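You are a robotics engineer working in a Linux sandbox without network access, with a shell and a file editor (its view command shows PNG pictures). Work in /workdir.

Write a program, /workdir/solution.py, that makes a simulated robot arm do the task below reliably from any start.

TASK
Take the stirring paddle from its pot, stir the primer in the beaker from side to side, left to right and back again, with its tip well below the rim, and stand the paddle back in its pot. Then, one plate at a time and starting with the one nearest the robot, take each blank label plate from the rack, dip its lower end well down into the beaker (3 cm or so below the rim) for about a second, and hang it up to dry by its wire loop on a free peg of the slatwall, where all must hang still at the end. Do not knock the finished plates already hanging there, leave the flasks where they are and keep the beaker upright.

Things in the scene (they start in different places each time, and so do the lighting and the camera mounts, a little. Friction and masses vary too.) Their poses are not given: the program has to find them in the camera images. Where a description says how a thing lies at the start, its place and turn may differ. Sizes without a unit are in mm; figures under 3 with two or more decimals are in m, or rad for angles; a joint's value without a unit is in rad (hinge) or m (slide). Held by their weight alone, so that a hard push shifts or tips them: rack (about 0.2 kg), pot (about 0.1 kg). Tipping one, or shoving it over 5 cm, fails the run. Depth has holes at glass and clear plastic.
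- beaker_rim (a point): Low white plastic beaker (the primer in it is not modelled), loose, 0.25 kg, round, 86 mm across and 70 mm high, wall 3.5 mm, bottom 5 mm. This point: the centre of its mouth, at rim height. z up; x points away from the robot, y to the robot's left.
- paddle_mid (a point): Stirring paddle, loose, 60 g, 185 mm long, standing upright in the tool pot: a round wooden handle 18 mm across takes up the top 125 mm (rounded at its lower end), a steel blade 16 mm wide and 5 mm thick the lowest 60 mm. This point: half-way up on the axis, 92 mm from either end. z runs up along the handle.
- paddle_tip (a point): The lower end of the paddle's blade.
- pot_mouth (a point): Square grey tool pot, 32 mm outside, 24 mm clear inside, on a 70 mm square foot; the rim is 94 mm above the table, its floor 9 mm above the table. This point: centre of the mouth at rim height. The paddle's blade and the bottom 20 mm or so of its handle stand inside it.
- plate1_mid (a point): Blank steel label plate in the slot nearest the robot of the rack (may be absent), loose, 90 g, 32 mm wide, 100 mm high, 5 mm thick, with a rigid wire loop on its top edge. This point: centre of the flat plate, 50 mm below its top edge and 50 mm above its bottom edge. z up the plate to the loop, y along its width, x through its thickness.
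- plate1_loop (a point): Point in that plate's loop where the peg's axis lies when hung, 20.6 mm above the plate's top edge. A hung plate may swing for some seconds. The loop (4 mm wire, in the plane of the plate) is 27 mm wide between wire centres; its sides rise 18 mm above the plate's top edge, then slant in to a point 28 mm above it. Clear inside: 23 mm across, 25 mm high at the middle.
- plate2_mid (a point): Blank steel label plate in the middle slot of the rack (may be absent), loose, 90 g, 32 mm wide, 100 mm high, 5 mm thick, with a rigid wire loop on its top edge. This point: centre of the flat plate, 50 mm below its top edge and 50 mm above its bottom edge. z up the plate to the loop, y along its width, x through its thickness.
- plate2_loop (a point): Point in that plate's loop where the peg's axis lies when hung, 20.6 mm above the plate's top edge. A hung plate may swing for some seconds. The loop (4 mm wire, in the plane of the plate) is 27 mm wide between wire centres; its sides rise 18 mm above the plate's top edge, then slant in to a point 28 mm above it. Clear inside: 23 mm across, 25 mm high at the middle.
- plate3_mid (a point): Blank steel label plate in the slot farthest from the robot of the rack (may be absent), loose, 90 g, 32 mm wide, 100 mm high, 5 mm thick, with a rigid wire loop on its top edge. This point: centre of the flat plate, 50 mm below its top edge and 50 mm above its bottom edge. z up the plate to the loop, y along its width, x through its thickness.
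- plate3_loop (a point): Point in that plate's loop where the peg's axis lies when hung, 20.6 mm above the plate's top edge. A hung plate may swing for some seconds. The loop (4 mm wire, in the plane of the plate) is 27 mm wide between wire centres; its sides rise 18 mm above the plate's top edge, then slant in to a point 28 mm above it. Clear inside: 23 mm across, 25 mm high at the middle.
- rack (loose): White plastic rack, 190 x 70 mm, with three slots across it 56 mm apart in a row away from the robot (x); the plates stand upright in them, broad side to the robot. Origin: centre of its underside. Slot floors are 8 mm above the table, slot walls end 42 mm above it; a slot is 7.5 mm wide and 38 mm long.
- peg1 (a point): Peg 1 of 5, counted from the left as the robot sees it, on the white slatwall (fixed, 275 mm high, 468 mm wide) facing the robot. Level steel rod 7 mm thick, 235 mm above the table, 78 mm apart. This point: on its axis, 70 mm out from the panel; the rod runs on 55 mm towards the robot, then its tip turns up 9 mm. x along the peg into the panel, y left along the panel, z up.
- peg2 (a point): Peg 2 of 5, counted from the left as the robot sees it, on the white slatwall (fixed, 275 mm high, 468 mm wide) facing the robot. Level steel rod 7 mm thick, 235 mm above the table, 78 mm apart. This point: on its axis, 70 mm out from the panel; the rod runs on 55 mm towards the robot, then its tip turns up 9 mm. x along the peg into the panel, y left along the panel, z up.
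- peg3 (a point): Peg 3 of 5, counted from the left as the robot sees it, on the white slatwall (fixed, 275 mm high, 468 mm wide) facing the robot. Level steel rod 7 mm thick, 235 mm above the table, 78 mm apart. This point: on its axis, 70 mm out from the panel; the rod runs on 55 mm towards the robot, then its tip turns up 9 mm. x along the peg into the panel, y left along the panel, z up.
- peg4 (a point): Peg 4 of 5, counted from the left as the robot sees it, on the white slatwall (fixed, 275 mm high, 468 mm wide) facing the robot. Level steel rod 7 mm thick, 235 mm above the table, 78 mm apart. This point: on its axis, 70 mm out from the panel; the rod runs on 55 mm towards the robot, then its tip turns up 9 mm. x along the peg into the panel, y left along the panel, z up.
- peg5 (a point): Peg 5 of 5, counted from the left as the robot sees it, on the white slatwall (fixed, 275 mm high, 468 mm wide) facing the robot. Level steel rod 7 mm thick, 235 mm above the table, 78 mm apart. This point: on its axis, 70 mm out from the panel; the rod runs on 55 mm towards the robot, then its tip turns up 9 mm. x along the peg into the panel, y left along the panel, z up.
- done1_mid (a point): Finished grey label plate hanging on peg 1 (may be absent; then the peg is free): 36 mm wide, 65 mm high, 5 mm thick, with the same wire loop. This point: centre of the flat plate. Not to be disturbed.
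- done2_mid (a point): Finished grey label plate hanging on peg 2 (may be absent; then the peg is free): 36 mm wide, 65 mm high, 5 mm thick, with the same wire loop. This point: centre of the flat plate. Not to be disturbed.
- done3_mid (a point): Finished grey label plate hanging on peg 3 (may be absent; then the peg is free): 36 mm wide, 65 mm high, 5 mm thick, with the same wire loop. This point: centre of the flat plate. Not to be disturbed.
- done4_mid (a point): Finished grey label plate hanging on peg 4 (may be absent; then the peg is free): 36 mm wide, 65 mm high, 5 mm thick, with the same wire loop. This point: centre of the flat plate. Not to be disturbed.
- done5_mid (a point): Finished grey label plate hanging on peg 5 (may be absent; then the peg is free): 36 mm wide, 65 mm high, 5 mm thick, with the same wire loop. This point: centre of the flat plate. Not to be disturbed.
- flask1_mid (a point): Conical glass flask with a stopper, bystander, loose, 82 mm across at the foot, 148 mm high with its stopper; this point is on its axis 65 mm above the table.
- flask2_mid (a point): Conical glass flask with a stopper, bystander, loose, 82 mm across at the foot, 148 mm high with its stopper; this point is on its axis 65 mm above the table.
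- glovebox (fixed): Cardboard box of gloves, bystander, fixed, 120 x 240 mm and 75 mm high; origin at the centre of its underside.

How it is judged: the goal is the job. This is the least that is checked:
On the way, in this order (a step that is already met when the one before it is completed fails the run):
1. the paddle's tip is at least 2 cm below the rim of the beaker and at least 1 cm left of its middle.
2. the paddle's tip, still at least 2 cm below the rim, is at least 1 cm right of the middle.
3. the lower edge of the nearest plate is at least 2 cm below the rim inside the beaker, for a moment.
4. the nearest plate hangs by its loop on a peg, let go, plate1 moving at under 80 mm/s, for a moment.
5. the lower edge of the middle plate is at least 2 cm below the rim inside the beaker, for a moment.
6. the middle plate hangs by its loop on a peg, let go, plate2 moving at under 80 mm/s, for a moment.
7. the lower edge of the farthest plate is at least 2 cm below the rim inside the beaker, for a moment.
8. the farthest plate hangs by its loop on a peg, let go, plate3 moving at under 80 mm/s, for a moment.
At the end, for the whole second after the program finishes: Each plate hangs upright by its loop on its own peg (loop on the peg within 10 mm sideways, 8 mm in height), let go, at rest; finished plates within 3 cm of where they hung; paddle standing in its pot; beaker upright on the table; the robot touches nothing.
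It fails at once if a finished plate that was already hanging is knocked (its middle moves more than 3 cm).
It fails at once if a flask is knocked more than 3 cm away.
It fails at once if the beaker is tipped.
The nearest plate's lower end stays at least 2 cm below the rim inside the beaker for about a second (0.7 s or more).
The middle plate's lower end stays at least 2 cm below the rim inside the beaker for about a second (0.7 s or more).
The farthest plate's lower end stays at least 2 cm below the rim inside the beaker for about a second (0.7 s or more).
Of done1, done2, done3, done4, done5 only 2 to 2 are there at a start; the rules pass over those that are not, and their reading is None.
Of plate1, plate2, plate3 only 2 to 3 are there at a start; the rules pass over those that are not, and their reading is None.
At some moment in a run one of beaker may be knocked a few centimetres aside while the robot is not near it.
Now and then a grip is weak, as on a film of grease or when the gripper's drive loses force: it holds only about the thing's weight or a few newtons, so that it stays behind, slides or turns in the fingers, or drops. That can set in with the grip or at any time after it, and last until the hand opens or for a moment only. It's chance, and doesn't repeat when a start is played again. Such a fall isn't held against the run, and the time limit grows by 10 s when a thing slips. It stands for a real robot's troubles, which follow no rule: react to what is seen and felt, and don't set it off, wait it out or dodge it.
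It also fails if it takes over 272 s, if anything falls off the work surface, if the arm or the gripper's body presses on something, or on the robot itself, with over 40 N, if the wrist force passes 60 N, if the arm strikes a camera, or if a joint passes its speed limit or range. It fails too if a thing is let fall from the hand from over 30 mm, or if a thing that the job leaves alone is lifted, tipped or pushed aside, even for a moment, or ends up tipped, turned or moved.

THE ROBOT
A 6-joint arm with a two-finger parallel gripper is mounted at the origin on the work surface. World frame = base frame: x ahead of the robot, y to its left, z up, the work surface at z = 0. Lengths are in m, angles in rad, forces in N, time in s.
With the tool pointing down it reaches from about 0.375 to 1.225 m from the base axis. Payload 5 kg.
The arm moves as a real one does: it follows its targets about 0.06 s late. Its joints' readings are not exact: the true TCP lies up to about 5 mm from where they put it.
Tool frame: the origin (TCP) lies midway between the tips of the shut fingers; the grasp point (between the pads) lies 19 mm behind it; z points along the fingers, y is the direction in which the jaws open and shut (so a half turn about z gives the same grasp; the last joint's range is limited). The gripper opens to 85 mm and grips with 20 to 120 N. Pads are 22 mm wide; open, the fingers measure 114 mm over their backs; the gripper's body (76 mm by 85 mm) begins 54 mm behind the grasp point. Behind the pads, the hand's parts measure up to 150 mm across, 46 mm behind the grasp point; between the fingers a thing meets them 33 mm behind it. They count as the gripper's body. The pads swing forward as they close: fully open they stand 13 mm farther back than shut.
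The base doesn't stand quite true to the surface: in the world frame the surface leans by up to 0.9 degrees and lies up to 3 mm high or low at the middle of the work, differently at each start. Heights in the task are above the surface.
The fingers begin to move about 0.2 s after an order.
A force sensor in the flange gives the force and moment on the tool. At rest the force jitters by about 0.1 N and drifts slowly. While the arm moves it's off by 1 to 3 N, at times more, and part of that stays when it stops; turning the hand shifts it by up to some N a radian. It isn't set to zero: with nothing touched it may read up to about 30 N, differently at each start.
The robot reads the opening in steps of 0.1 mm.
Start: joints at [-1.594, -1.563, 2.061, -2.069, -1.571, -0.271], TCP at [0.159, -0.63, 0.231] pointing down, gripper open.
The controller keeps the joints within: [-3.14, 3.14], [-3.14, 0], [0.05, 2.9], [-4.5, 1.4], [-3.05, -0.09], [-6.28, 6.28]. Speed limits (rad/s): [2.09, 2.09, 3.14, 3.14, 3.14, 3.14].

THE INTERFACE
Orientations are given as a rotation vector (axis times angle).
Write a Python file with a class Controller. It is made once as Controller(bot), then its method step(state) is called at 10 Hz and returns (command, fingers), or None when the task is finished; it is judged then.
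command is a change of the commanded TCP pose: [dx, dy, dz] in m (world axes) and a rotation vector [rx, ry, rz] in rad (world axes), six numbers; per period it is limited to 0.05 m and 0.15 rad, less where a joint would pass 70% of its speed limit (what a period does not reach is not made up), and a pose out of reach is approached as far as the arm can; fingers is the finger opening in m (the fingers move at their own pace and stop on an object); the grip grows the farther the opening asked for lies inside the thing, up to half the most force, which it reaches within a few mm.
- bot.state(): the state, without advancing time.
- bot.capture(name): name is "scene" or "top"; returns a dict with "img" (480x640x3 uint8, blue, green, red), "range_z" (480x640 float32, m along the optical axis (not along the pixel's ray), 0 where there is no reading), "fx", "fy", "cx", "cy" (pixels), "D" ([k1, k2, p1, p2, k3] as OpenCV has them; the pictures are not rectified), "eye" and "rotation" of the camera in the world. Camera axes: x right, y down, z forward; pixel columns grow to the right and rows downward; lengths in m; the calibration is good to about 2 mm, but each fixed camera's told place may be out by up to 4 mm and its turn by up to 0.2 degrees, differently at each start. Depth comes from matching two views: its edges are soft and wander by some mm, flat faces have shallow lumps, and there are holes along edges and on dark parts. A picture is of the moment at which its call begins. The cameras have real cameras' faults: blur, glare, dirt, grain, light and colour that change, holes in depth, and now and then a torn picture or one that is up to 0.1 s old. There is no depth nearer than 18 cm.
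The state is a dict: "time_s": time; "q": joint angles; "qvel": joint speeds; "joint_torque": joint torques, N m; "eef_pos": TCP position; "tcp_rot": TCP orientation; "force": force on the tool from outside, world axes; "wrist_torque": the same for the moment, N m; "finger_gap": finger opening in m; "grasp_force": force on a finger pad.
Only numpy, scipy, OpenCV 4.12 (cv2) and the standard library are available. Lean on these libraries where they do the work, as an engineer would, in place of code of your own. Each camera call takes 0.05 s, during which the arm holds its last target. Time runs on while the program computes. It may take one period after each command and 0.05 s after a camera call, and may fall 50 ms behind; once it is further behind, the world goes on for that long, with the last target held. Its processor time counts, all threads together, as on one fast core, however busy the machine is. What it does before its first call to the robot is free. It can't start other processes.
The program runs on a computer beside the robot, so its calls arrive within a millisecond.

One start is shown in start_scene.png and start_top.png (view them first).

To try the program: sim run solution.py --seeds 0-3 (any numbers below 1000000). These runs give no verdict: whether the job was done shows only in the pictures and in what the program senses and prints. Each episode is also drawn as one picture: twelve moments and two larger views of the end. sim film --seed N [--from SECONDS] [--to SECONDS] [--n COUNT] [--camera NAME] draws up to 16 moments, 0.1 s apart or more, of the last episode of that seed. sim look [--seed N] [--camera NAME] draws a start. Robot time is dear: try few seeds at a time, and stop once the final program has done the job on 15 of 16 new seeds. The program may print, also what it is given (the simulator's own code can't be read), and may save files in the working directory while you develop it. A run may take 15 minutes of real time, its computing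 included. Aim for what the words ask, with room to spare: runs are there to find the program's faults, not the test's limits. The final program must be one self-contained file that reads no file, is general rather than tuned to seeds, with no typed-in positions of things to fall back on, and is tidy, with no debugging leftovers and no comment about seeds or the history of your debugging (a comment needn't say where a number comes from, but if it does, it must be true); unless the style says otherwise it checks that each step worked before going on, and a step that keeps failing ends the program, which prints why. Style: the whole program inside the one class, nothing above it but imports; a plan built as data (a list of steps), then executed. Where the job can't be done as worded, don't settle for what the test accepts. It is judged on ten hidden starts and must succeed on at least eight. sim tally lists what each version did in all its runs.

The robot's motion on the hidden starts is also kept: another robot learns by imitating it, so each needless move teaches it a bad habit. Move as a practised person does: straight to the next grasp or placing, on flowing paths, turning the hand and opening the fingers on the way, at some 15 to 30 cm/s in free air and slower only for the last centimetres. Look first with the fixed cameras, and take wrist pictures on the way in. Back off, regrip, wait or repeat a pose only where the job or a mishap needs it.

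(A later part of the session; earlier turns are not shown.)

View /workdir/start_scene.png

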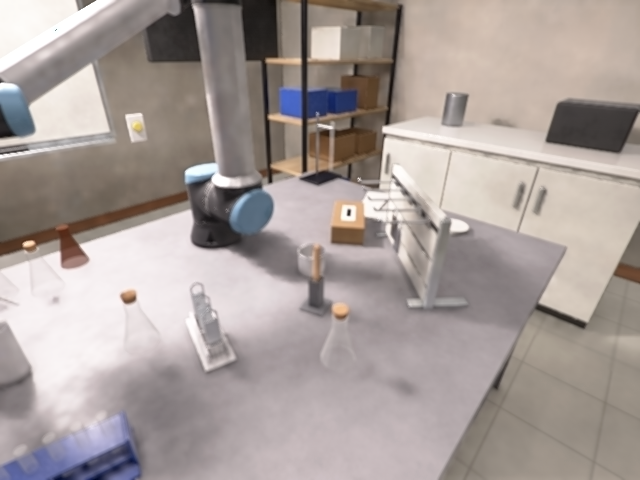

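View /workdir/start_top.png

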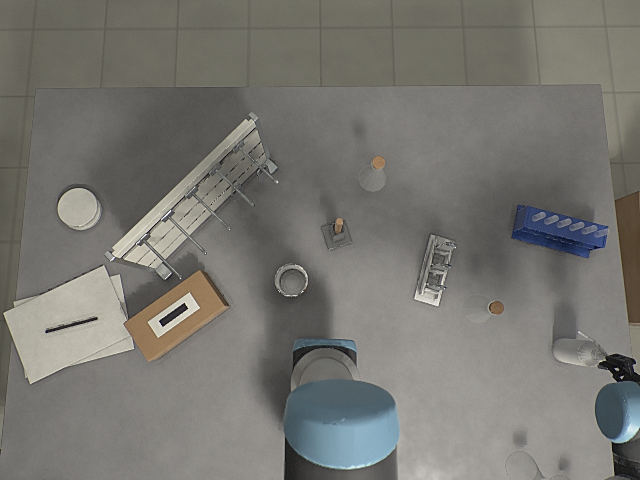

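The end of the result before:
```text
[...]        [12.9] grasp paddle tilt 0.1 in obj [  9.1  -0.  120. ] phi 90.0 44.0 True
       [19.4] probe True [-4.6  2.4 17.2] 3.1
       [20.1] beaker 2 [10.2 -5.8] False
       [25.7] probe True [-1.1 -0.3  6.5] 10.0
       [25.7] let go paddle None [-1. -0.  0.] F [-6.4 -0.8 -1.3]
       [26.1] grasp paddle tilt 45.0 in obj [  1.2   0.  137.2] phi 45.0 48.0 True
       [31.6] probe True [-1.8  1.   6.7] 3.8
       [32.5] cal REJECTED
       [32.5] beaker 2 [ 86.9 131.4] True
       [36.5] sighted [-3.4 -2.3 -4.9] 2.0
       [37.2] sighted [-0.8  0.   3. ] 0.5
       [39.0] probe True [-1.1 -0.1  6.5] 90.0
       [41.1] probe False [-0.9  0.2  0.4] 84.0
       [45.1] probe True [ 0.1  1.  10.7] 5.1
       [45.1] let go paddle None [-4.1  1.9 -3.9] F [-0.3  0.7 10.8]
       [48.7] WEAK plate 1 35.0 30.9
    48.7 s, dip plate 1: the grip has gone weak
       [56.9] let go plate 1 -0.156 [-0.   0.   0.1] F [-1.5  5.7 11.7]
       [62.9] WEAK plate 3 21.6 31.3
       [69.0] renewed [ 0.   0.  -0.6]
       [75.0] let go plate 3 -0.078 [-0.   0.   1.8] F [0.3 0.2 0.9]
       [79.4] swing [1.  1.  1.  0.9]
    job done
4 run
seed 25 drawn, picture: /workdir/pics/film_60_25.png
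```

```bash
cd /workdir; wc -l solution.py; sed -n 1,480p solution.py
```

```bash
cd /workdir; sed -n 481,940p solution.py
```

```bash
cd /workdir; sed -n '941,$p' solution.py; cat dev/x_dbg.py dev/mk.sh dev/ed.py
```

```text
1387 solution.py
from collections import deque
from itertools import product
from types import SimpleNamespace

import cv2
import numpy as np
from scipy import ndimage, optimize
from scipy.interpolate import BSpline
from scipy.spatial.transform import Rotation, Slerp


class Controller:
    """Stirs the primer with the paddle, then dips each blank plate and hangs it on the slatwall.

    Poses are 4x4 matrices in a frame that lies on the table as the top camera sees it. The origin
    of a plate or of the paddle is the middle of its lower end, with z up its length and y across it.
    The job is a list of steps (see make_plan); each step is a generator that yields once a period.
    """

    PERIOD = 0.1
    TIME_LIMIT = 272.0
    ATTEMPTS = 7
    AREA = (0.22, 1.0, -0.58, 0.62)     # part of the table that is searched: x from, to, y from, to
    CELL = 0.002                        # cell size of maps of that area
    UP = np.array([0.0, 0.0, 1.0])
    DOWN = np.diag([1.0, -1.0, -1.0, 1.0])

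    FAST, NEAR, SLOW = 0.28, 0.14, 0.035
    TOUCH, CREEP = 0.012, 0.006         # speeds when feeling for a thing, and for the hard table
    ACCELERATION = 0.8
    TURN_ARM = 0.28                     # length of path that one radian of turning counts as
    MARGIN = 0.02                       # room sought around the hand and what it holds
    BUMP = 9.0                          # unexpected force that stops a move
    FIRM = 48.0                         # least pad force of a sound grip

    BEAKER_RIM, BEAKER_FLOOR = 0.07, 0.005
    POT_RIM, POT_FLOOR = 0.094, 0.009
    SLOTS, SLOT_RIM, SLOT_FLOOR = (-0.056, 0.0, 0.056), 0.042, 0.008
    PEGS, PEG_HEIGHT, PEG_TIP = (0.156, 0.078, 0.0, -0.078, -0.156), 0.235, -0.135
    PLATE_TOP, PLATE_LOOP = 0.1, 0.1206
    DIP_DEPTH, STIR_DEPTH, STIR_STROKE = 0.034, 0.042, 0.02
    # The wrist's cap as the hull of three slanted rings: radius, x and z of the centre, slope.
    CAP_RINGS = ((0.0415, -0.0015, 0.0523, -0.12), (0.0464, 0, 0.0368, -0.12), (0.0464, 0, 0.0247, -0.38))

    class Mishap(Exception):
        """A step did not go as planned."""

    def __init__(self, bot):
        self.bot = bot
        self.state = bot.state()
        self.rays, self.lenses, self.mounts = {}, {}, {}
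        self.table = np.eye(4)          # table frame in the world
        self.offset = np.zeros(3)       # where the hand is seen, less where the joints put it
        self.applied = np.zeros(3)      # the part of that offset which the commands already allow for
        self.forces = deque(maxlen=8)
        self.pose = self.tcp()          # commanded pose
        self.sent = self.pose           # the same as last sent to the robot, in the world frame
        self.opening = self.state["finger_gap"]
        self.way_out = None             # pose to withdraw to in a straight line before going elsewhere
        self.held = None
        self.contact = np.zeros(3)      # the force last felt on touching something
        self.peg_shift = np.zeros(3)    # correction to the pegs' places, from knocks against them
        self.script = self.run()

    def step(self, state):
        self.state = state
        self.forces.append(Rotation.from_rotvec(state["tcp_rot"]).inv().apply(state["force"]))
        if next(self.script, "finished") == "finished":
            return None
        self.applied += np.clip(self.offset - self.applied, -0.0015, 0.0015)
        target = self.table @ self.shifted(self.pose, -self.applied)
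        turn = Rotation.from_matrix(target[:3, :3] @ self.sent[:3, :3].T).as_rotvec()
        command = np.r_[target[:3, 3] - self.sent[:3, 3], turn]
        self.sent = target
        return command, self.opening

    # ------------------------------------------------------------------ the plan

    def make_plan(self):
        plan = [(self.take, self.paddle), (self.stir, self.paddle), (self.stand, self.paddle)]
        for plate in self.plates:
            plan += [(self.take, plate), (self.dip, plate), (self.hang, plate)]
        return plan + [(self.finish, self.plates[-1])]

    def run(self):
        if not (yield from self.attempt(self.survey, None)):
            return
        for action, thing in self.make_plan():
            if not (yield from self.attempt(action, thing)):
                return
        print("job done")

    def attempt(self, action, thing):
        title = action.__name__ + (f" {thing.name}" if thing else "")
        for number in range(self.ATTEMPTS):
            try:
                if number and thing:
                    yield from self.recover(thing)
                yield from action(thing)
                return True
            except self.Mishap as mishap:
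                print(f"{self.state['time_s']:.1f} s, {title}: {mishap}")
        print(f"stopping: '{title}' failed {self.ATTEMPTS} times")
        return False

    # ------------------------------------------------------------------ the steps

    def survey(self, _):
        """Find everything with the fixed cameras while the arm is still out of their way."""
        self.mounts = {}
        views = top, scene = [self.look("top", 5), self.look("scene", 5)]
        self.level(views)
        self.pose = self.tcp()
        self.way_out = self.raised(self.pose, 0.02)
        self.wall = self.find_wall(views)
        self.rack = self.find_rack(views)
        self.pot = self.find_pot(views)
        self.beaker = self.fit_rim(top, self.find_beaker(views))
        self.before = views
        self.flasks = [place for place in (np.median(blob, 0)[:2] for blob in self.find_wood(views, 0.13, 0.155))
                       if np.linalg.norm(place - self.pot[:2, 3]) > 0.045]
        self.boxes = [cv2.minAreaRect(blob[:, :2].copy()) for blob in self.find_wood([top], 0.06, 0.09) if len(blob) > 800]
        self.hanging = {y: x for y in self.PEGS for x in [self.find_hanging(views, y)] if x is not None}
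        self.paddle = self.new_thing("paddle", "paddle", 0.018, 0.185, self.raised(self.pot, self.POT_FLOOR))
        plates = [self.new_thing(f"plate {number}", "plate", 0.032, 0.13, self.rack @ self.frame(x, 0, self.SLOT_FLOOR))
                  for number, x in enumerate(self.SLOTS, 1)]
        self.plates = [plate for plate in plates if self.is_at(views, plate, plate.pose) > 0]
        if not 0 < len(self.plates) <= len(self.PEGS) - len(self.hanging):
            raise self.Mishap(f"{len(self.plates)} blank plates and {len(self.hanging)} taken pegs in sight")
        self.align_scene(scene)
        yield

    @staticmethod
    def new_thing(name, kind, width, length, pose):
        return SimpleNamespace(name=name, kind=kind, width=width, length=length,
                               pose=pose,       # where it rests; None while carried or lost
                               grip=None,       # its pose in the hand
                               peg=None,        # y of the peg chosen for it
                               fallen=False,    # it no longer stands as it was put
                               unsure=False,    # it may stick out of the fingers more or less than believed
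                               askew=False,     # it may have turned in the fingers
                               crosswise=False)     # it is held too far across its length to be stood up

    def take(self, thing):
        if self.held is not thing:
            yield from self.grasp(thing)
        if thing.crosswise:
            yield from self.lay_down(thing)
            yield from self.grasp(thing)
            if thing.crosswise:
                raise self.Mishap("still no room to grasp it from its end")

    def stir(self, paddle):
        yield from self.take(paddle)
        yield from self.enter_beaker(paddle, self.STIR_DEPTH, self.STIR_STROKE)
        left, right = self.pose, self.shifted(self.pose, (0, -2 * self.STIR_STROKE, 0))
        for _ in self.follow([("stir", [left, right], 0.12), ("stir", [right, left], 0.12)]):
            yield
        if paddle.unsure:
            yield from self.renew_grip(paddle)

    def stand(self, paddle):
        if self.held is None and self.in_pot(paddle):
            return
        yield from self.take(paddle)
        rim, floor = self.POT_RIM, self.POT_FLOOR
        place = self.choose_upright(paddle, self.pot, (floor, rim + 0.04))
        by_feel = paddle.unsure or paddle.askew
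        heights, speeds = (((rim + 0.045, rim + 0.035), (0.1,)) if by_feel else
                           ((rim + 0.02, rim + 0.002, rim - 0.005, 0.04, floor + 0.003), (0.1, 0.02, self.NEAR, 0.07)))
        poses = [self.hand_for(self.raised(place, z)) for z in heights]
        paddle.askew = True
        for leg, _ in self.travel(-self.UP, [(poses[k:k + 2], speed) for k, speed in enumerate(speeds)]):
            if paddle.unsure and not by_feel and leg != "in":
                raise self.Mishap("the paddle may have shifted in the fingers")
            yield
        if by_feel:
            yield from self.feel_into_pot(place)
        elif not (yield from self.probe(0.012)) and not self.grip_is_weak():
            raise self.Mishap("the pot's floor was not felt")
        yield from self.let_go(self.raised(self.pot, floor))
        if self.is_at([self.look("scene")], paddle, paddle.pose, 0.006) < -0.3:
            paddle.pose = None
            raise self.Mishap("the paddle does not stand in the pot")

    def dip(self, plate):
        yield from self.take(plate)
        yield from self.enter_beaker(plate, self.DIP_DEPTH)
        yield from self.wait(3)
        self.calibrate(self.look("top"))
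        yield from self.wait(4)
        if plate.unsure:
            yield from self.renew_grip(plate)

    def hang(self, plate):
        if self.held is None and plate.peg in self.hanging:
            return
        yield from self.take(plate)
        if plate.unsure:
            yield from self.enter_beaker(plate, self.DIP_DEPTH)
        plate.peg, depth, way = self.choose_peg(plate)
        self.contact = np.zeros(3)
        try:
            for leg, _ in self.travel(self.wall[:3, 0], [(way[:3], 0.045), (way[2:], 0.09)]):
                if plate.unsure and leg != "in":
                    raise self.Mishap("it may have shifted in the fingers")
                yield
            yield from self.seat(plate)
        except self.Mishap:
            plate.unsure = True
            push = self.contact @ self.wall[:3, :3]
            if np.hypot(*push[1:]) > 3:
                self.peg_shift[1:] += 0.003 * push[1:] / np.hypot(*push[1:])
            raise
        if plate.askew:
            # Ease the grip off, so that the pads brake the plate while it turns upright.
            for self.opening in plate.width + np.linspace(-0.003, 0.001, 25):
                yield
        yield from self.let_go(self.wall @ self.frame(depth, plate.peg, self.PEG_HEIGHT - self.PLATE_LOOP))
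        if self.is_at([self.look("scene")], plate, plate.pose, 0.012) < -0.5:
            plate.pose = None
            raise self.Mishap("it does not hang on the peg")
        self.hanging[plate.peg] = depth

    def finish(self, _):
        """Withdraw, and wait until the plates hang still."""
        if any(plate.askew for plate in self.plates):
            yield from self.stand_aside(-0.3)
        else:
            clear = self.shifted(self.way_out, 0.02 * self.UP - 0.06 * self.wall[:3, 0])
            for _ in self.follow([("out", [self.pose, self.way_out, clear], self.NEAR)]):
                yield
        deadline = min(self.state["time_s"] + 60, self.TIME_LIMIT - 8)
        while (yield from self.plates_swing()):
            if self.state["time_s"] > deadline:
                print("a plate still seems to swing")
                break
        yield from self.wait(10)

    # ------------------------------------------------------------------ parts of steps

    def grasp(self, thing):
        grasp, gap, on_table = self.choose_grasp(thing)
        way_in = [grasp @ self.frame(0, 0, -0.06), self.raised(grasp, 0.005) if on_table else grasp]
        aim, descending = not self.offset.any() and grasp[2, 2] < -0.99, 0
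        for leg, left in self.travel(grasp[:3, 2], [(way_in, 0.03 if thing.fallen else 0.12)], thing, gap):
            descending += leg == "in"
            if leg == "route":
                self.opening = gap
            if aim and descending == 3:
                # The hand has been going straight down, so a late picture spoils only the height.
                offset = self.hand_offset(self.look("top"))
                self.offset = self.offset if offset is None else np.clip(offset, -0.007, 0.007) * (1, 1, 0)
            if left == 0 and not on_table:
                self.opening = thing.width - 0.008
            yield
        if on_table:
            yield from self.probe(0.014, speed=self.CREEP)
            swing = self.pad_retreat(gap) - self.pad_retreat(thing.width)
            yield from self.move(self.pose @ self.frame(0, 0, -swing), self.SLOW)
        yield from self.close_on(thing)
        top = self.look("top")
        self.calibrate(top)
        self.track_beaker([top, self.look("scene")])
        grip = np.linalg.inv(self.pose) @ thing.pose
        if thing is self.paddle and not thing.fallen:
            # If the jaws closed off centre, they have taken the pot along.
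            self.pot = self.shifted(self.pot, (np.clip(grip[1, 3], -0.0015, 0.0015) - grip[1, 3]) * self.pose[:3, 1])
        thing.grip = self.between_jaws(grip)
        thing.pose = self.pose @ thing.grip
        thing.unsure = thing.askew = thing.fallen
        thing.crosswise = thing.grip[2, 2] > -0.65
        self.way_out = self.lift_out(thing)

    def lay_down(self, thing):
        """Lay the held thing flat where there is room for a better grasp."""
        place = self.choose_bed(thing)
        hand = self.hand_for(place)
        hand = self.raised(hand, max(0.011 * abs(hand[2, 0]) - hand[2, 3], 0))
        for _ in self.travel(-self.UP, [([self.raised(hand, 0.04), self.raised(hand, 0.012)], 0.06)]):
            yield
        yield from self.probe(0.025, speed=self.CREEP)
        yield from self.let_go(place)
        thing.fallen = True

    def enter_beaker(self, thing, depth, left=0.0):
        """Carry the held thing over the beaker and lower its end into it, `left` of the middle."""
        low, high = self.BEAKER_RIM - depth, self.BEAKER_RIM + (0.05 if thing.unsure else 0.028)
        place = self.choose_upright(thing, self.beaker, (low, high), left)

        def end_at(z, y=0.0):
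            return self.hand_for(self.shifted(place, (0, y, z)))

        way_in = [end_at(high), end_at(high - 0.01)] if thing.unsure else [end_at(high), end_at(low + 0.01), end_at(low, left)]
        looked, fresh = False, thing.fallen and thing.pose is not None
        for leg, _ in self.travel(-self.UP, [(way_in, 0.12)]):
            fresh = fresh and not self.grip_is_weak()
            if leg == "in" and not looked:
                looked = True
                if self.track_beaker([self.look("scene")]):
                    raise self.Mishap("the beaker has moved")
            if leg == "in" and thing.unsure:
                break
            yield
        if thing.unsure:
            if thing is self.paddle and thing.fallen:
                yield from self.sight_paddle()
                yield from self.move(end_at(self.BEAKER_RIM + 0.015), 0.1)
            # A thing that was picked up anew cannot be far out; one that slid may be by the pads' length.
            start = 0.022 if fresh else 0.045
            if (self.pose @ thing.grip)[2, 3] > start + 0.003:
                yield from self.move(end_at(start), 0.07)
            yield from self.renew_grip(thing)
            yield from self.move(end_at(low, left), 0.1)
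        self.way_out = end_at(self.BEAKER_RIM + 0.015)

    def renew_grip(self, thing):
        """Stand the held thing on the beaker's floor: grip it anew if need be, and feel how far it sticks out."""
        for _ in range(3):
            above = (self.pose @ thing.grip)[2, 3] - self.BEAKER_FLOOR
            touched = yield from self.probe(above + (0.001 if self.grip_is_weak() else 0.015), 3.5)
            if not self.grip_is_weak():
                break
            yield from self.open_to(thing.width + 0.008)
            thing.askew = True
            slide = (self.pose @ thing.grip)[2, 3] - self.BEAKER_FLOOR
            yield from self.move(self.raised(self.pose, -slide), 0.1)
            yield from self.close_on(thing)
            yield from self.move(self.raised(self.pose, 0.003), self.SLOW)
        if not touched:
            raise self.Mishap("the beaker's floor was not felt")
        believed = self.pose @ thing.grip
        thing.grip = np.linalg.inv(self.pose) @ self.raised(believed, self.BEAKER_FLOOR - believed[2, 3])
        thing.unsure, thing.askew = False, thing.askew or thing is self.paddle
        self.way_out = self.raised(self.pose, self.BEAKER_RIM + 0.015 - self.BEAKER_FLOOR)

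    def seat(self, plate):
        """Lower the loop onto the peg. If a slanting side meets it early, move over towards the loop's point."""
        for _ in range(3):
            if not (yield from self.probe(0.014)) and not self.grip_is_weak():
                raise self.Mishap("the peg was not felt in the loop")
            early = self.apply(self.pose @ plate.grip, (0, 0, self.PLATE_LOOP))[2] - self.PEG_HEIGHT
            sideways = self.contact @ self.wall[:3, 1]
            if early < 0.0025 or abs(sideways) < 0.25 * self.contact[2]:
                return
            self.pose = self.shifted(self.pose, np.copysign(0.002, sideways) * self.wall[:3, 1])
            self.peg_shift[1] += np.copysign(0.0015, sideways)
            yield from self.wait(3)

    def feel_into_pot(self, place):
        """Put in a paddle whose tip is not known exactly: look, then try spots round about until the blade enters."""
        yield from self.sight_paddle()
        yield from self.move(self.hand_for(self.raised(place, self.POT_RIM + 0.02)), 0.07)
        scene = yield from self.sight_paddle()
        sight = self.pot[:2, 3] - scene["pose"][:2, 3]
        facing = self.frame(0, 0, 0, np.arctan2(sight[1], sight[0]))
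        half = 0.016 * np.abs(facing[:2, 1] @ self.pot[:2, :2]).sum()
        sides = np.vstack([self.outline([(0, y, 0.03), (0, y, 0.09)], False) for y in (-half, half)])
        seen = self.fit_edges(scene, self.shade(scene), sides, self.shifted(facing, self.pot[:3, 3]), (0, 0.012, 0))
        place = self.shifted(place, (seen - self.pot)[:3, 3])
        for dx, dy in 0.0045 * np.array([(0, 0), (1, 0), (-1, 0), (0, 1), (0, -1), (2, 0), (-2, 0),
                                         (1, 1), (-1, -1), (1, -1), (-1, 1)]):
            spot = self.shifted(place, self.apply(facing, (dx, dy, 0)))
            self.way_out = self.hand_for(self.raised(spot, self.POT_RIM + 0.02))
            yield from self.move(self.hand_for(self.raised(spot, self.POT_RIM + 0.008)), self.SLOW)
            if not (yield from self.probe(0.018)):
                break
            yield from self.move(self.raised(self.pose, 0.004), self.SLOW)
        else:
            raise self.Mishap("the blade does not find the pot's mouth")
        yield from self.move(self.hand_for(self.raised(spot, 0.042)), 0.06)
        for _ in range(6):
            above = (self.pose @ self.paddle.grip)[2, 3] - self.POT_FLOOR
            touched = yield from self.probe(above + 0.008, 4.0)
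            if (self.pose @ self.paddle.grip)[2, 3] < self.POT_FLOOR + 0.01 and (touched or self.grip_is_weak()):
                return
            # The handle's rounded end has met the rim, which pushes it towards the middle.
            aside = self.contact * (1, 1, 0) / max(np.hypot(*self.contact[:2]), 0.5)
            yield from self.move(self.shifted(self.pose, 0.002 * aside + 0.001 * self.UP), self.SLOW)
        raise self.Mishap("the paddle does not go down into the pot")

    def sight_paddle(self):
        """Measure with the scene camera how the paddle sits in the fingers: it can slide and turn between the pads."""
        yield from self.wait(2)
        scene = self.look("scene", 3)
        believed = self.pose @ self.paddle.grip
        pivot = believed @ self.frame(0, 0, 0.15)
        pivot[:3, :3] = np.c_[np.cross(self.pose[:3, 1], pivot[:3, 2]), self.pose[:3, 1], pivot[:3, 2]]
        sight = pivot[:3, 3] - scene["pose"][:3, 3]
        side = np.cross(pivot[:3, 2], sight) / np.linalg.norm(np.cross(pivot[:3, 2], sight))
        near = np.abs(scene["depth"] - self.project(scene, self.apply(believed, (0, 0, 0.07)))[2]) < 0.08
        wood = self.woodiness(scene)
        layers = [cv2.GaussianBlur(layer, (0, 0), 1.2) for layer in (self.shade(scene), 2 * wood, np.float32(0.3) * near)]
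        axis = self.grid([0], [0], np.linspace(-0.145, -0.03, 40))

        def pose_of(params):
            return pivot @ self.frame(params[0], 0) @ self.pitch(params[1])

        def misfit(params):
            # The paddle is a stripe that differs in the same way from what lies on both its sides.
            u, v, _ = self.project(scene, self.apply(pose_of(params), axis) + np.multiply.outer([-0.013, 0, 0.013], side)[:, None])
            left, middle, right = np.stack([ndimage.map_coordinates(layer, [v, u], order=1) for layer in layers], 1)
            return -np.sum(np.maximum(np.abs(middle - (left + right) / 2) - np.abs(left - right) / 4, 0))

        seen = pose_of(optimize.brute(misfit, (slice(-0.016, 0.017, 0.002), slice(-0.4, 0.41, 0.02))))
        stations = np.arange(-0.15, -0.04, 0.001)
        u, v, _ = self.project(scene, self.apply(seen, self.grid([0], [0], stations)))
        steps = ndimage.gaussian_filter1d(ndimage.map_coordinates(wood, [v, u], order=1), 4, order=1)
        slide = stations[np.argmax(steps)] + 0.097 if self.paddle.unsure else 0.0
        seen = seen @ self.frame(0, 0, slide) @ np.linalg.inv(pivot) @ believed
        # Caught at the pads' edges it can also lean along the line of sight, which shows in the handle's depth.
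        gaps = self.behind(scene, self.apply(seen, self.grid([-0.002, 0.002], [-0.002, 0.002], np.linspace(0.07, 0.11, 12))))
        gaps = gaps[np.abs(gaps) < 0.03] + 0.0085
        if len(gaps) > 15 and abs(np.median(gaps)) > 0.003:
            seen = self.shifted(seen, np.median(gaps) * sight * (1, 1, 0) / np.linalg.norm(sight))
        self.paddle.grip = np.linalg.inv(self.pose) @ seen
        return scene

    def close_on(self, thing):
        unloaded = self.unloaded()
        for _ in range(3):
            self.opening = thing.width - 0.008
            for _ in range(12):
                before = self.state["finger_gap"]
                yield
                self.give_way(unloaded)
                if before < thing.width + 0.004 and abs(self.state["finger_gap"] - before) < 0.0005:
                    break
            if abs(self.state["finger_gap"] - thing.width) > 0.005:
                self.held = thing.pose = None
                raise self.Mishap("the fingers did not close on it")
            self.held = thing
            if not self.grip_is_weak():
                return
            print(f"{self.state['time_s']:.1f} s: weak grip on the {thing.name}, gripping again")
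            yield from self.open_to(thing.width + 0.008)
        raise self.Mishap("the grip stays weak")

    def open_to(self, gap):
        self.held, self.opening = None, gap
        for _ in range(15):
            if self.state["finger_gap"] > gap - 0.003:
                return
            yield
        raise self.Mishap("the fingers do not open")

    def let_go(self, place):
        thing = self.held
        thing.pose, thing.fallen = place, False
        self.way_out = self.pose @ self.frame(0, 0, -0.055)
        yield from self.open_to(thing.width + 0.022)

    def recover(self, thing):
        """After a mishap: halt, then grip anew what is slipping, or look for what is lost."""
        yield from self.halt()
        for _ in range(5):
            if self.held and self.has_hold() and self.state["grasp_force"] < 0.1:
                yield
        if self.held and self.has_hold() and thing.pose is not None and self.grip_is_weak():
            rest = thing.pose @ np.linalg.inv(thing.grip)
            yield from self.probe(self.pose[2, 3] - rest[2, 3], 4.0, 0.02)
            yield from self.open_to(thing.width + 0.008)
            yield from self.move(rest, 0.1)
            yield from self.close_on(thing)
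        if self.held and not self.has_hold():
            self.held = None
            if thing.pose is not None:
                self.opening = thing.width + 0.024
                yield from self.move(self.way_out, self.NEAR)
                self.way_out = None
                if self.is_at([self.look("scene", 3)], thing, thing.pose) < 0.4:
                    thing.pose = None
                thing.fallen = thing.fallen or thing.kind == "paddle"
        if self.held is None and thing.pose is None:
            yield from self.search(thing)

    def search(self, thing):
        """Swing the arm out of the cameras' way and find where the thing has come to rest."""
        spot = self.pose[:3, 3].copy()
        self.opening = thing.width + 0.022
```

```text
        self.way_out = self.pose @ self.frame(0, 0, -0.055)
        bearing = np.arctan2(spot[1], spot[0])
        for swing in (-0.8, 0.95) if bearing > -0.25 else (0.95, -0.6):
            yield from self.stand_aside(bearing + swing)
            views = top, _ = [self.look("top", 8), self.look("scene", 8)]
            self.calibrate(top)
            self.track_beaker(views)
            self.track_holders(top)
            depth = None if thing.peg is None else self.find_hanging(views, thing.peg)
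            if depth is not None:
                self.hanging[thing.peg], thing.askew = depth, True
                thing.pose = self.wall @ self.frame(depth, thing.peg, self.PEG_HEIGHT - self.PLATE_LOOP)
                return
            thing.pose = (self.find_paddle if thing.kind == "paddle" else self.find_plate)(views, spot)
            if thing.pose is not None:
                thing.fallen = True
                return
        raise self.Mishap(f"the {thing.name} is nowhere to be seen")

    def stand_aside(self, bearing):
        poses = [self.frame(0, 0, 0, bearing) @ self.frame(0.5, 0, 0.33, flip) @ self.DOWN for flip in (0, np.pi)]
        aside = min(poses, key=lambda pose: self.angle(pose, self.pose) + abs(self.last_joint([pose])[0]))
        for _ in self.travel(self.UP, [([self.raised(aside, -0.005), aside], self.FAST)]):
            yield
        self.way_out = None
        yield from self.wait(2)

    def plates_swing(self):
        """Watch the hung plates for a second; returns whether their pictures change more than their surroundings."""
        views = {"top": [], "scene": []}
        for _ in range(6):
            for name in views:
                views[name].append(self.look(name))
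            yield
        ratios = []
        for frames, plate in product(views.values(), self.plates):
            outline = self.apply(plate.pose, self.grid([-0.012, 0.012], [-0.022, 0.022], [0, 0.08]))
            corners = np.c_[self.project(frames[0], outline)[:2]].astype(np.int32)
            x, y, width, height = cv2.boundingRect(corners)
            window = np.s_[max(y - 12, 0):y + height + 12, max(x - 12, 0):x + width + 12]
            inside = cv2.fillConvexPoly(np.zeros(frames[0]["depth"].shape, np.uint8), cv2.convexHull(corners), 1)[window] > 0
            patches = np.array([cv2.GaussianBlur(frame["img"][window].mean(2), (0, 0), 1.0) for frame in frames])
            patches = patches.reshape(len(frames), -1)
            mean = patches.mean(0)
            lit = np.polynomial.polynomial.polyfit(mean, patches.T, 2).T @ mean ** np.arange(3)[:, None]
            change = np.sort(np.abs(patches - lit), 0)[-2]
            ratios.append(np.percentile(change[inside.ravel()], 92) / np.percentile(change[~inside.ravel()], 92))
        self.ratios = ratios
        return max(ratios) > 1.6

    def in_pot(self, paddle):
        return np.linalg.norm(self.apply(paddle.pose, (0, 0, 0.085)) - self.apply(self.pot, (0, 0, 0.094))) < 0.02

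    def lift_out(self, thing):
        """Pose straight above, at which the held thing is clear of whatever it stands in or lies against."""
        rim = 0.03
        for holder, reach, height in ((self.rack, 0.1, self.SLOT_RIM), (self.beaker, 0.045, self.BEAKER_RIM),
                                      (self.pot, 0.02, self.POT_RIM)):
            if np.linalg.norm(thing.pose[:2, 3] - holder[:2, 3]) < reach:
                rim = max(rim, height)
        least = max(rim + 0.012 - thing.pose[2, 3], 0.02)
        poses = [self.raised(self.pose, least + more) for more in (np.arange(0, 0.11, 0.02) if thing.fallen else [0])]
        room = self.clearances(poses, thing.width, self.solids([thing.name]), thing).min(1)
        return poses[np.argmax(np.minimum(room, 0.012))]

    def between_jaws(self, grip):
        """Closing jaws bring a thing's axis into the plane midway between them."""
        axis = grip[:3, 2] * (1, 0, 1) / np.hypot(grip[0, 2], grip[2, 2])
        across = np.array([0, np.copysign(1, grip[1, 1]), 0])
        centred = self.frame(grip[0, 3], 0, grip[2, 3])
        centred[:3, :3] = np.c_[np.cross(across, axis), across, axis]
        return centred

    def hand_for(self, pose):
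        """Pose of the hand that puts the held thing at `pose`."""
        return pose @ np.linalg.inv(self.held.grip)

    def has_hold(self):
        return self.state["finger_gap"] > self.held.width - 0.0055

    def grip_is_weak(self):
        return self.state["grasp_force"] < self.FIRM

    @staticmethod
    def pad_retreat(gap):
        """How far the pads stand back from their shut position at this opening."""
        return 0.057 * (0.9945 - np.sqrt(1 - (gap / 0.114 - 0.105) ** 2))

    # ------------------------------------------------------------------ choosing poses

    def cheapest(self, options, what):
        """Options are (cost, function giving clearances, result); lack of room is added to the cost."""
        best, best_cost = None, np.inf
        for cost, clearances, result in sorted(options, key=lambda option: option[0]):
            if cost >= best_cost:
                break
            room = clearances().min(0)
            cost += np.sum(3 * np.maximum(1 - room / self.MARGIN, 0) ** 2)
            if room.min() > -0.002 and cost < best_cost:
                best, best_cost = result, cost
        if best is None:
            raise self.Mishap(f"no room {what}")
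        return best

    def grasp_pose(self, pose, height, tilt, gap, reach=0.019):
        """Grasp across the y of a thing at `pose`, tilted from its length; and whether the fingertips meet the table."""
        grasp = pose @ self.frame(0, 0, height) @ self.pitch(tilt) @ self.DOWN @ self.frame(0, 0, reach)
        corner = self.apply(grasp, (-np.copysign(0.011, grasp[2, 0]) * (abs(grasp[2, 0]) > 0.1), 0, 0))
        lowest = corner[2] - gap / 2 * abs(grasp[2, 1])
        if lowest > 0.006:
            return grasp, False
        # Bring the pads' lowest corner down beside the point to be gripped.
        beside = self.apply(pose, (0, 0, height))
        return self.shifted(grasp, (*(beside - corner)[:2], -lowest)), True

    def approach(self, grasp):
        return [grasp, grasp @ self.frame(0, 0, -0.03), grasp @ self.frame(0, 0, -0.06), self.raised(grasp, 0.05)]

    def choose_grasp(self, thing):
        """Grasp across the thing's width near its upper end, as nearly along its length as there is room for.

        Returns the pose, the opening to come in with, and whether the fingertips meet the table."""
        if thing.kind == "plate":
            rolls, heights, middle = (0, 180), (0.097, 0.11, 0.085, 0.065, 0.045, 0.025), 0.055
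        else:
            rolls, heights, middle = range(0, 360, 15), (0.162, 0.145, 0.12, 0.09), 0.07
        styles = [(0.019, 0.024, 0.0)]      # how far the tips reach past the grip, spare opening, cost
        if thing.fallen:
            styles = [(0.019, 0.03, 0.0), (0.009, 0.026, 0.4), (0.009, 0.015, 1.0)]
        solids = self.solids([thing.name])
        options = []
        for roll, tilt, height, (reach, spare, cost) in product(np.radians(rolls), np.radians(range(-120, 121, 15)),
                                                                heights if thing.fallen else heights[:1], styles):
            gap = thing.width + spare
            grasp, on_table = self.grasp_pose(thing.pose @ self.frame(0, 0, 0, roll), height, tilt, gap, reach)
            beyond = ((thing.length - height) * np.cos(tilt) + reach) * (abs(tilt) < 0.7)
            if grasp[2, 2] > -0.6 or beyond > 0.053 or (on_table and (abs(grasp[2, 1]) > 0.15 or height >= heights[0])):
                continue
            cost += 0.3 * self.jaw_angle(grasp, self.rack) + 0.05 * abs(self.last_joint([grasp])[0])
            cost += (4 + grasp[2, 2] + 10 * abs(height - middle) + 60 * reach if abs(tilt) > 0.8
                     else 1.5 * abs(tilt) + 25 * abs(heights[0] - height) + 100 * (height < middle))
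            options.append((cost, lambda grasp=grasp, gap=gap: self.clearances(self.approach(grasp), gap, solids),
                            (grasp, gap, on_table)))
        return self.cheapest(options, f"to grasp the {thing.name}")

    def choose_bed(self, thing):
        """A free place at which to lay the held thing flat so that the hand can come in low from its upper end."""
        solids = self.solids([thing.name])
        height = 0.085 if thing.kind == "plate" else 0.145
        options = []
        for x, y, turn, side in product(np.arange(0.42, 0.75, 0.04), np.arange(-0.44, 0.3, 0.04),
                                        np.radians(range(0, 360, 30)), (0, np.pi)):
            if np.linalg.norm(self.pose[:2, 3] - (x, y)) > 0.3:
                continue
            lying = self.frame(x, y, 0.003 if thing.kind == "plate" else 0.009, turn) @ self.pitch(np.pi / 2) @ self.frame(0, 0, -0.06)
            place = lying @ self.frame(0, 0, 0, side)
            hand = self.raised(self.hand_for(place), 0.025)
            if hand[2, 2] > -0.6:
                continue

            def clearances(lying=lying, hand=hand):
                grasp = self.grasp_pose(lying, height, -np.pi / 4, 0)[0]
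                return np.hstack([self.clearances(self.approach(grasp), thing.width + 0.03, solids).min(0),
                                  self.clearances([hand, self.raised(hand, 0.04)], thing.width + 0.02, solids, thing).min(0)])[None]

            options.append((3 * np.linalg.norm((hand - self.pose)[:3, 3]) + 0.3 * self.angle(hand, self.pose), clearances, place))
        return self.cheapest(options, f"to lay the {thing.name} down")

    def choose_upright(self, thing, holder, heights, stroke=0.0):
        """Turn about the vertical with which to lower the held thing into a holder; returns its pose at z = 0."""
        solids = self.solids([thing.name, "pot" if holder is self.pot else "beaker"])
        now = self.pose @ thing.grip
        eye = self.mounts["scene"][:3, 3] - holder[:3, 3]
        options = []
        for turn in np.radians(range(0, 360, 10)):
            place = self.frame(*holder[:2, 3], 0, np.arctan2(-now[0, 1], now[1, 1]) + turn)
            poses = [self.shifted(place, (0, y, z)) @ np.linalg.inv(thing.grip)
                     for z in np.linspace(*heights, 4) for y in {-stroke, stroke}]
            cost = 0.3 * self.angle(poses[0], self.pose) ** 2
            if thing.kind == "plate":
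                cost += 0.3 * self.jaw_angle(poses[0], self.wall) ** 2
            if thing is self.paddle and (thing.unsure or thing.askew):
                cost += 6 * max(0.7 - abs(poses[0][:2, 1] @ eye[:2]) / np.linalg.norm(eye[:2]), 0)
            options.append((cost, lambda poses=poses: self.clearances(poses, thing.width, solids, thing), place))
        return self.cheapest(options, f"to lower the {thing.name}")

    def choose_peg(self, plate):
        """A free peg, how far from the panel to leave the plate, and the hand's way along the peg."""
        options = []
        for y in (y for y in self.PEGS if y not in self.hanging):
            solids = self.solids([plate.name, ("peg", y)])
            peg = [solid for solid in self.solids() if solid[0] == ("peg", y)]
            for flip, tilt, depth in product((0, np.pi), (0, 0.2, 0.4), (-0.07, -0.085, -0.1)):
                def peg_at(x, above_top, lean):
                    loop = self.wall @ self.frame(*(self.peg_shift + (x, y, self.PEG_HEIGHT))) @ self.pitch(-lean)
                    return loop @ self.frame(0, 0, -self.PLATE_TOP - above_top, flip) @ np.linalg.inv(plate.grip)

                way = [peg_at(self.PEG_TIP - 0.016, 0.005, tilt), peg_at(self.PEG_TIP + 0.004, 0.005, tilt),
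                       peg_at(self.PEG_TIP + 0.016, 0.009, tilt), peg_at(depth, 0.011, 0), peg_at(depth, 0.017, 0)]
                cost = (np.linalg.norm(way[0][:3, 3] - self.pose[:3, 3]) + 0.2 * self.angle(way[0], self.pose)
                        + tilt + 5 * (-0.07 - depth))
                options.append((cost, lambda way=way, solids=solids, peg=peg: np.hstack([
                    self.clearances(way, plate.width + 0.015, solids, plate),
                    self.clearances(way, plate.width, peg) + 0.005]), (y, depth, way)))
        return self.cheapest(options, "at any peg")

    def route(self, start, away, goal, into, skip, gap):
        """Control poses of the shortest arc that leaves along `away`, arrives along `into` and keeps clear."""
        solids = self.solids([thing.name for thing in (skip, self.held) if thing])
        a, b = start[:3, 3], goal[:3, 3]
        span = np.linalg.norm(b - a)
        across = np.cross(self.UP, b - a) / max(np.linalg.norm((b - a)[:2]), 1e-6)
        turn = Slerp([0, 1], Rotation.from_matrix([start[:3, :3], goal[:3, :3]]))([0, 0, 0.3, 0.7, 1, 1]).as_matrix()
        ends = self.clearances([start, goal], gap, solids, self.held)
        options = []
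        for lead, rise, side in product((0.04, 0.008), (0, 0.03, 0.06, 0.1, 0.14, 0.19), (0, 0.05, -0.05, 0.11, -0.11)):
            first = a + away * min(0.03, span / 3) + self.UP * rise * (away[2] > 0.5)
            last = b - into * min(lead, span / 3) + self.UP * rise * (into[2] < -0.5)
            middle = np.linspace(first, last, 11)[[3, 7]] + side * across
            if rise:
                middle[:, 2] = max(a[2], b[2]) + 0.02 + rise
            controls = np.tile(np.eye(4), (6, 1, 1))
            controls[:, :3, :3], controls[:, :3, 3] = turn, np.vstack([a, first, middle, last, b])

            def clearances(controls=controls):
                poses = self.spline(controls, 0.015)
                room = self.clearances(poses, gap, solids, self.held)
                # Where an end of the route is tight, it is enough to gain room while leaving it.
                for end, tight in zip((a, b), ends):
                    distance = np.linalg.norm(poses[:, :3, 3] - end, axis=1)[:, None]
                    room = np.where(room >= tight + 0.25 * distance - 0.002, np.maximum(room, self.MARGIN),
                                    room - np.minimum(tight, 0) * (distance < 0.1))
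                return room

            length = np.linalg.norm(np.diff(controls[:, :3, 3], axis=0), axis=1).sum()
            options.append((length + 2 * (0.04 - lead), clearances, controls))
        return self.cheapest(options, "to get there")

    def solids(self, skip=()):
        """Everything on the table as rounded boxes: (what it belongs to, pose, half sizes, rounding radius)."""
        at = self.frame
        solids = [("wall", self.wall @ at(0.012, 0, 0.138), (0.013, 0.234, 0.138), 0),
                  ("rack", self.rack @ at(0, 0, 0.021), (0.08, 0.024, 0.021), 0),
                  ("rack", self.rack @ at(0, 0, 0.004), (0.095, 0.035, 0.004), 0),
                  ("pot", self.pot @ at(0, 0, 0.047), (0.016, 0.016, 0.047), 0),
                  ("pot", self.pot, (0.036, 0.036, 0.005), 0)]
        solids += [("wall foot", self.wall @ at(0.03, y), (0.08, 0.016, 0.008), 0) for y in (-0.222, 0.222)]
        solids += [("beaker", self.beaker @ at(0, 0, 0.035, turn) @ at(0.041, 0), (0.002, 0.013, 0.035), 0)
                   for turn in np.radians(range(0, 360, 36))]
        for y in self.PEGS:
            solids += [(("peg", y), self.wall @ at(-0.063, y, self.PEG_HEIGHT), (0.063, 0, 0), 0.0035),
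                       (("peg", y), self.wall @ at(-0.13, y, self.PEG_HEIGHT + 0.006), (0, 0, 0), 0.007)]
        solids += [(("hung", y), self.wall @ at(x, y, 0.175), (0.003, 0.018, 0.06), 0) for y, x in self.hanging.items()]
        for number, place in enumerate(self.flasks):
            solids += [(("flask", number), at(*place, z), (0, 0, half), radius)
                       for z, half, radius in ((0.015, 0, 0.043), (0.06, 0, 0.031), (0.11, 0.022, 0.02))]
        solids += [("box", at(*centre, 0, np.radians(turn)), (size[0] / 2, size[1] / 2, 0.075), 0)
                   for centre, size, turn in self.boxes]
        if self.paddle.pose is not None:
            solids.append((self.paddle.name, self.paddle.pose @ at(0, 0, 0.091), (0, 0, 0.085), 0.011))
        solids += [(plate.name, plate.pose @ at(0, 0, 0.065), (0.003, 0.016, 0.065), 0)
                   for plate in self.plates if plate.pose is not None and plate.peg not in self.hanging]
        return [solid for solid in solids if solid[0] not in skip]

    @staticmethod
    def distances(points, solids):
        """Distance from each point to each solid (last axis)."""
        poses, halves, radii = (np.array([solid[k] for solid in solids], np.float32) for k in (1, 2, 3))
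        local = (points.reshape(-1, 3).astype(np.float32) - poses[:, None, :3, 3]) @ poses[:, :3, :3]
        out = np.maximum(np.abs(local) - halves[:, None], 0)
        return (np.sqrt(np.einsum("kpi,kpi->pk", out, out)) - radii).reshape(*points.shape[:-1], len(solids))

    def clearances(self, poses, gap, solids, held=None):
        """For each pose of the hand: its distance to each thing, to the table and to the arm's limits."""
        poses = np.asarray(poses)
        balls = [(x, side * (gap / 2 + out), z, radius) for side in (-1, 1) for x in (-0.005, 0.005)
                 for out, z, radius in ((0.006, -0.007, 0.007), (0.007, -0.024, 0.007), (0.014, -0.044, 0.011))]
        fingers = len(balls)
        balls += [(0, side * (0.045 + 0.13 * gap), z, 0.018) for side in (-1, 1) for z in (-0.072, -0.095)]
        balls += [(x, y, -0.093, 0.02) for x in (-0.018, 0.018) for y in (-0.022, 0.022)]
        balls += [(0, 0, -0.125, 0.043), (0, 0, -0.18, 0.048), (0, 0, -0.235, 0.05), (0, 0, -0.29, 0.06)]
        balls = np.array(balls)
        hand = len(balls)
        if held:
            points, radius = ((self.grid([0], [-0.011, 0.011], np.linspace(0.004, 0.115, 7)), 0.005)
                              if held.kind == "plate" else (self.grid([0], [0], np.linspace(0.008, 0.176, 10)), 0.009))
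            balls = np.vstack([balls, np.c_[self.apply(held.grip, points), np.full(len(points), radius)]])
        centres = balls[:, :3] @ poses[:, :3, :3].swapaxes(1, 2) + poses[:, None, :3, 3]
        firsts = [k for k, solid in enumerate(solids) if k == 0 or solid[0] != solids[k - 1][0]]
        to_solids = np.minimum.reduceat((self.distances(centres, solids) - balls[:, 3:]).min(1), firsts, axis=1)
        to_table = (centres[:, fingers:, 2] - balls[fingers:, 3] + 0.01 * (np.arange(fingers, len(balls)) < hand)).min(1)
        wrists = self.wrist(poses)
        radial = np.hypot(*(wrists[:, :2, 3] - 0.12 * wrists[:, :2, 0]).T)
        return np.c_[to_solids, to_table, 0.5 * (radial - 0.225), 0.15 * (-poses[:, 2, 2] - 0.45),
                     0.05 * (5.9 - np.abs(self.last_joint(poses)))]

    def last_joint(self, poses):
        """Angles of the last joint on passing through the poses from where it is now."""
        poses = np.asarray(poses)
        x, y, _ = np.einsum("nij,ni->jn", self.wrist(poses)[:, :3, :3], poses[:, :3, 0])
        return np.unwrap(np.r_[self.state["q"][5], np.arctan2(-y, x)])[1:]

    def wrist(self, poses):
        """Frames of the last wrist housing: z against the tool's z, x along the link that carries it."""
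        back = -poses[:, :3, 2]
        centre = poses[:, :3, 3] + 0.289 * back
        base = np.arctan2(centre[:, 1], centre[:, 0]) - np.arcsin(np.minimum(0.174 / np.hypot(*centre[:, :2].T), 1))
        link = np.cross(np.c_[-np.sin(base), np.cos(base), 0 * base], back)
        link /= np.linalg.norm(link, axis=1, keepdims=True)
        frames = np.tile(np.eye(4), (len(poses), 1, 1))
        frames[:, :3] = np.stack([link, np.cross(back, link), back, centre], -1)
        return frames

    # ------------------------------------------------------------------ moving

    def travel(self, into, way_in, skip=None, gap=None):
        """Withdraw, cross over and go in, in one flowing move; yields (leg, periods left) each period."""
        entry = way_in[0][0][0]
        start = self.pose if self.way_out is None else self.way_out
        away = start[:3, 3] - self.pose[:3, 3]
        away = away / np.linalg.norm(away) if np.linalg.norm(away) > 0.003 else self.UP
        route = self.route(start, away, entry, into, skip, gap or self.state["finger_gap"])
        gentle = self.held is not None and self.held.unsure
        legs = [("out", [self.pose, start], self.NEAR), ("route", route, 0.2 if gentle else self.FAST)]
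        for leg, left in self.follow(legs + [("in", *leg) for leg in way_in]):
            self.way_out = {"out": start, "route": None, "in": entry}[leg]
            if self.held and leg != "out":
                self.held.pose = None
            yield leg, left

    def move(self, goal, speed):
        for _ in self.follow([("line", [self.pose, goal], speed)]):
            yield

    def follow(self, legs):
        """Pass along legs given as (name, control poses, speed), watching grip and force."""
        start, samples = self.pose, self.schedule(legs)
        for number, (leg, pose) in enumerate(samples):
            self.check_grip()
            force = self.felt(self.unloaded())
            if np.linalg.norm(force) > self.BUMP * (1 if number > 3 else 2.5):
                self.pose, self.contact = samples[number - 3][1] if number >= 3 else start, force
                raise self.Mishap(f"touched something ({np.linalg.norm(force):.0f} N)")
            self.pose = pose
            yield leg, len(samples) - 1 - number

    def probe(self, distance, threshold=2.5, speed=TOUCH):
        """Lower the hand until it feels support, by `distance` at most; returns whether it did."""
        unloaded = np.median(list(self.forces)[-3:], 0)
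        lowest = self.pose[2, 3] - distance
        while self.pose[2, 3] > lowest + 1e-6:
            self.pose = self.raised(self.pose, -min(speed * self.PERIOD, self.pose[2, 3] - lowest))
            yield
            self.check_grip(False)
            force = self.contact = self.felt(unloaded)
            if force[2] > threshold or np.linalg.norm(force) > 2 * self.BUMP:
                # Take back the part of the command that the arm has not followed, and the give of the contact.
                self.pose = self.raised(self.pose, self.tcp()[2, 3] - self.pose[2, 3] + force[2] / 30000)
                yield from range(2 if np.linalg.norm(force) > 2 * self.BUMP else 0)
                return True
        return False

    def wait(self, periods):
        for _ in range(periods):
            yield
            self.check_grip()

    def halt(self):
        """Come to rest, ease off whatever the hand presses on, and take the pose reached as the commanded one."""
        unloaded = self.unloaded()
        still = 0
        for _ in range(12):
            still = 0 if self.give_way(unloaded) else still + 1
            yield
            if still == 3:
                break
        self.forces.extend([self.forces[-1]] * self.forces.maxlen)
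        self.pose = self.tcp()
        self.sent = self.table @ self.shifted(self.pose, -self.applied)

    def give_way(self, unloaded):
        """Yield a little to a hard push on the hand; returns whether there was one."""
        force = self.felt(unloaded)
        pushed = np.linalg.norm(force) > 1.5 * self.BUMP
        if pushed:
            self.pose = self.shifted(self.pose, 0.002 * force / np.linalg.norm(force))
        return pushed

    def check_grip(self, strict=True):
        if self.held is None:
            return
        if not self.has_hold() or self.state["grasp_force"] < 0.1:
            self.held.unsure = True
            raise self.Mishap("it is slipping out of the fingers")
        if self.grip_is_weak() and strict:
            if self.held.pose is not None:
                raise self.Mishap("the grip has gone weak")
            self.held.unsure = True

    def unloaded(self):
        """The force sensor's reading, in tool axes, of half a second ago."""
        return np.median(list(self.forces)[:4], 0)

    def felt(self, unloaded):
        """Force on the hand beyond a reading that was taken with no contact."""
        return self.pose[:3, :3] @ (self.forces[-1] - unloaded)

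    def tcp(self):
        pose = np.eye(4)
        pose[:3, :3] = Rotation.from_rotvec(self.state["tcp_rot"]).as_matrix()
        pose[:3, 3] = self.state["eef_pos"]
        return self.shifted(np.linalg.inv(self.table) @ pose, self.applied)

    def spline(self, controls, spacing):
        """Poses along the quadratic B-spline that has these control poses."""
        controls = np.asarray(controls)
        base = Rotation.from_matrix(controls[0, :3, :3])
        turns = (Rotation.from_matrix(controls[:, :3, :3]) * base.inv()).as_rotvec()
        points = np.c_[controls[:, :3, 3], self.TURN_ARM * turns]
        degree = min(2, len(points) - 1)
        knots = np.r_[[0] * degree, np.linspace(0, 1, len(points) - degree + 1), [1] * degree]
        length = np.linalg.norm(np.diff(points, axis=0), axis=1).sum()
        points = BSpline(knots, points, degree)(np.linspace(0, 1, 3 + int(length / spacing)))
        poses = np.tile(np.eye(4), (len(points), 1, 1))
        poses[:, :3, :3] = (Rotation.from_rotvec(points[:, 3:] / self.TURN_ARM) * base).as_matrix()
        poses[:, :3, 3] = points[:, :3]
        return poses

    def schedule(self, legs):
        """One (leg name, pose) a period, within the legs' speeds and the acceleration limit."""
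        parts = [self.spline(controls, 0.002)[1:] for _, controls, _ in legs]
        leg = np.repeat(np.r_[0, np.arange(len(legs))], [1] + [len(part) for part in parts])
        poses = np.vstack([[self.pose]] + parts)
        turns = Rotation.from_matrix(poses[:, :3, :3])
        steps = np.c_[np.diff(poses[:, :3, 3], axis=0), self.TURN_ARM * (turns[1:] * turns[:-1].inv()).as_rotvec()]
        keep = np.r_[True, np.linalg.norm(steps, axis=1) > 1e-6]
        if keep.sum() < 3:
            return []
        leg, poses, turns, steps = leg[keep], poses[keep], turns[keep], steps[keep[1:]]
        lengths = np.linalg.norm(steps, axis=1)
        bend = np.linalg.norm(np.diff(steps / lengths[:, None], axis=0), axis=1) / np.maximum(lengths[1:], 0.001)
        caps = np.array([speed for _, _, speed in legs])[leg[1:-1]] ** 2
        caps = np.r_[0, np.minimum(caps, 1.2 * self.ACCELERATION / (bend + 1e-6)), 0]
        gain = 2 * self.ACCELERATION * np.r_[0, np.cumsum(lengths)]
        speeds = np.sqrt(np.minimum(np.minimum.accumulate(caps - gain) + gain,
                                    np.minimum.accumulate((caps + gain)[::-1])[::-1] - gain).clip(0))
        times = np.r_[0, np.cumsum(2 * lengths / np.maximum(speeds[1:] + speeds[:-1], 0.01))]
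        ticks = np.linspace(0, times[-1], int(np.ceil(times[-1] / self.PERIOD)) + 1)[1:]
        samples = np.tile(np.eye(4), (len(ticks), 1, 1))
        samples[:, :3, :3] = Slerp(times, turns)(ticks).as_matrix()
        samples[:, :3, 3] = np.transpose([np.interp(ticks, times, axis) for axis in poses[:, :3, 3].T])
        return [(legs[k][0], pose) for k, pose in zip(leg[np.searchsorted(times, ticks)], samples)]

    # ------------------------------------------------------------------ finding things

    def level(self, views):
        """Lay the table frame on the mean of the planes the cameras see, and refer each camera to it."""
        def table_frame(plane):
            pose = self.frame(0, 0, plane[2])
            pose[:3, :3] = Rotation.align_vectors([[-plane[0], -plane[1], 1]], [self.UP])[0].as_matrix()
```

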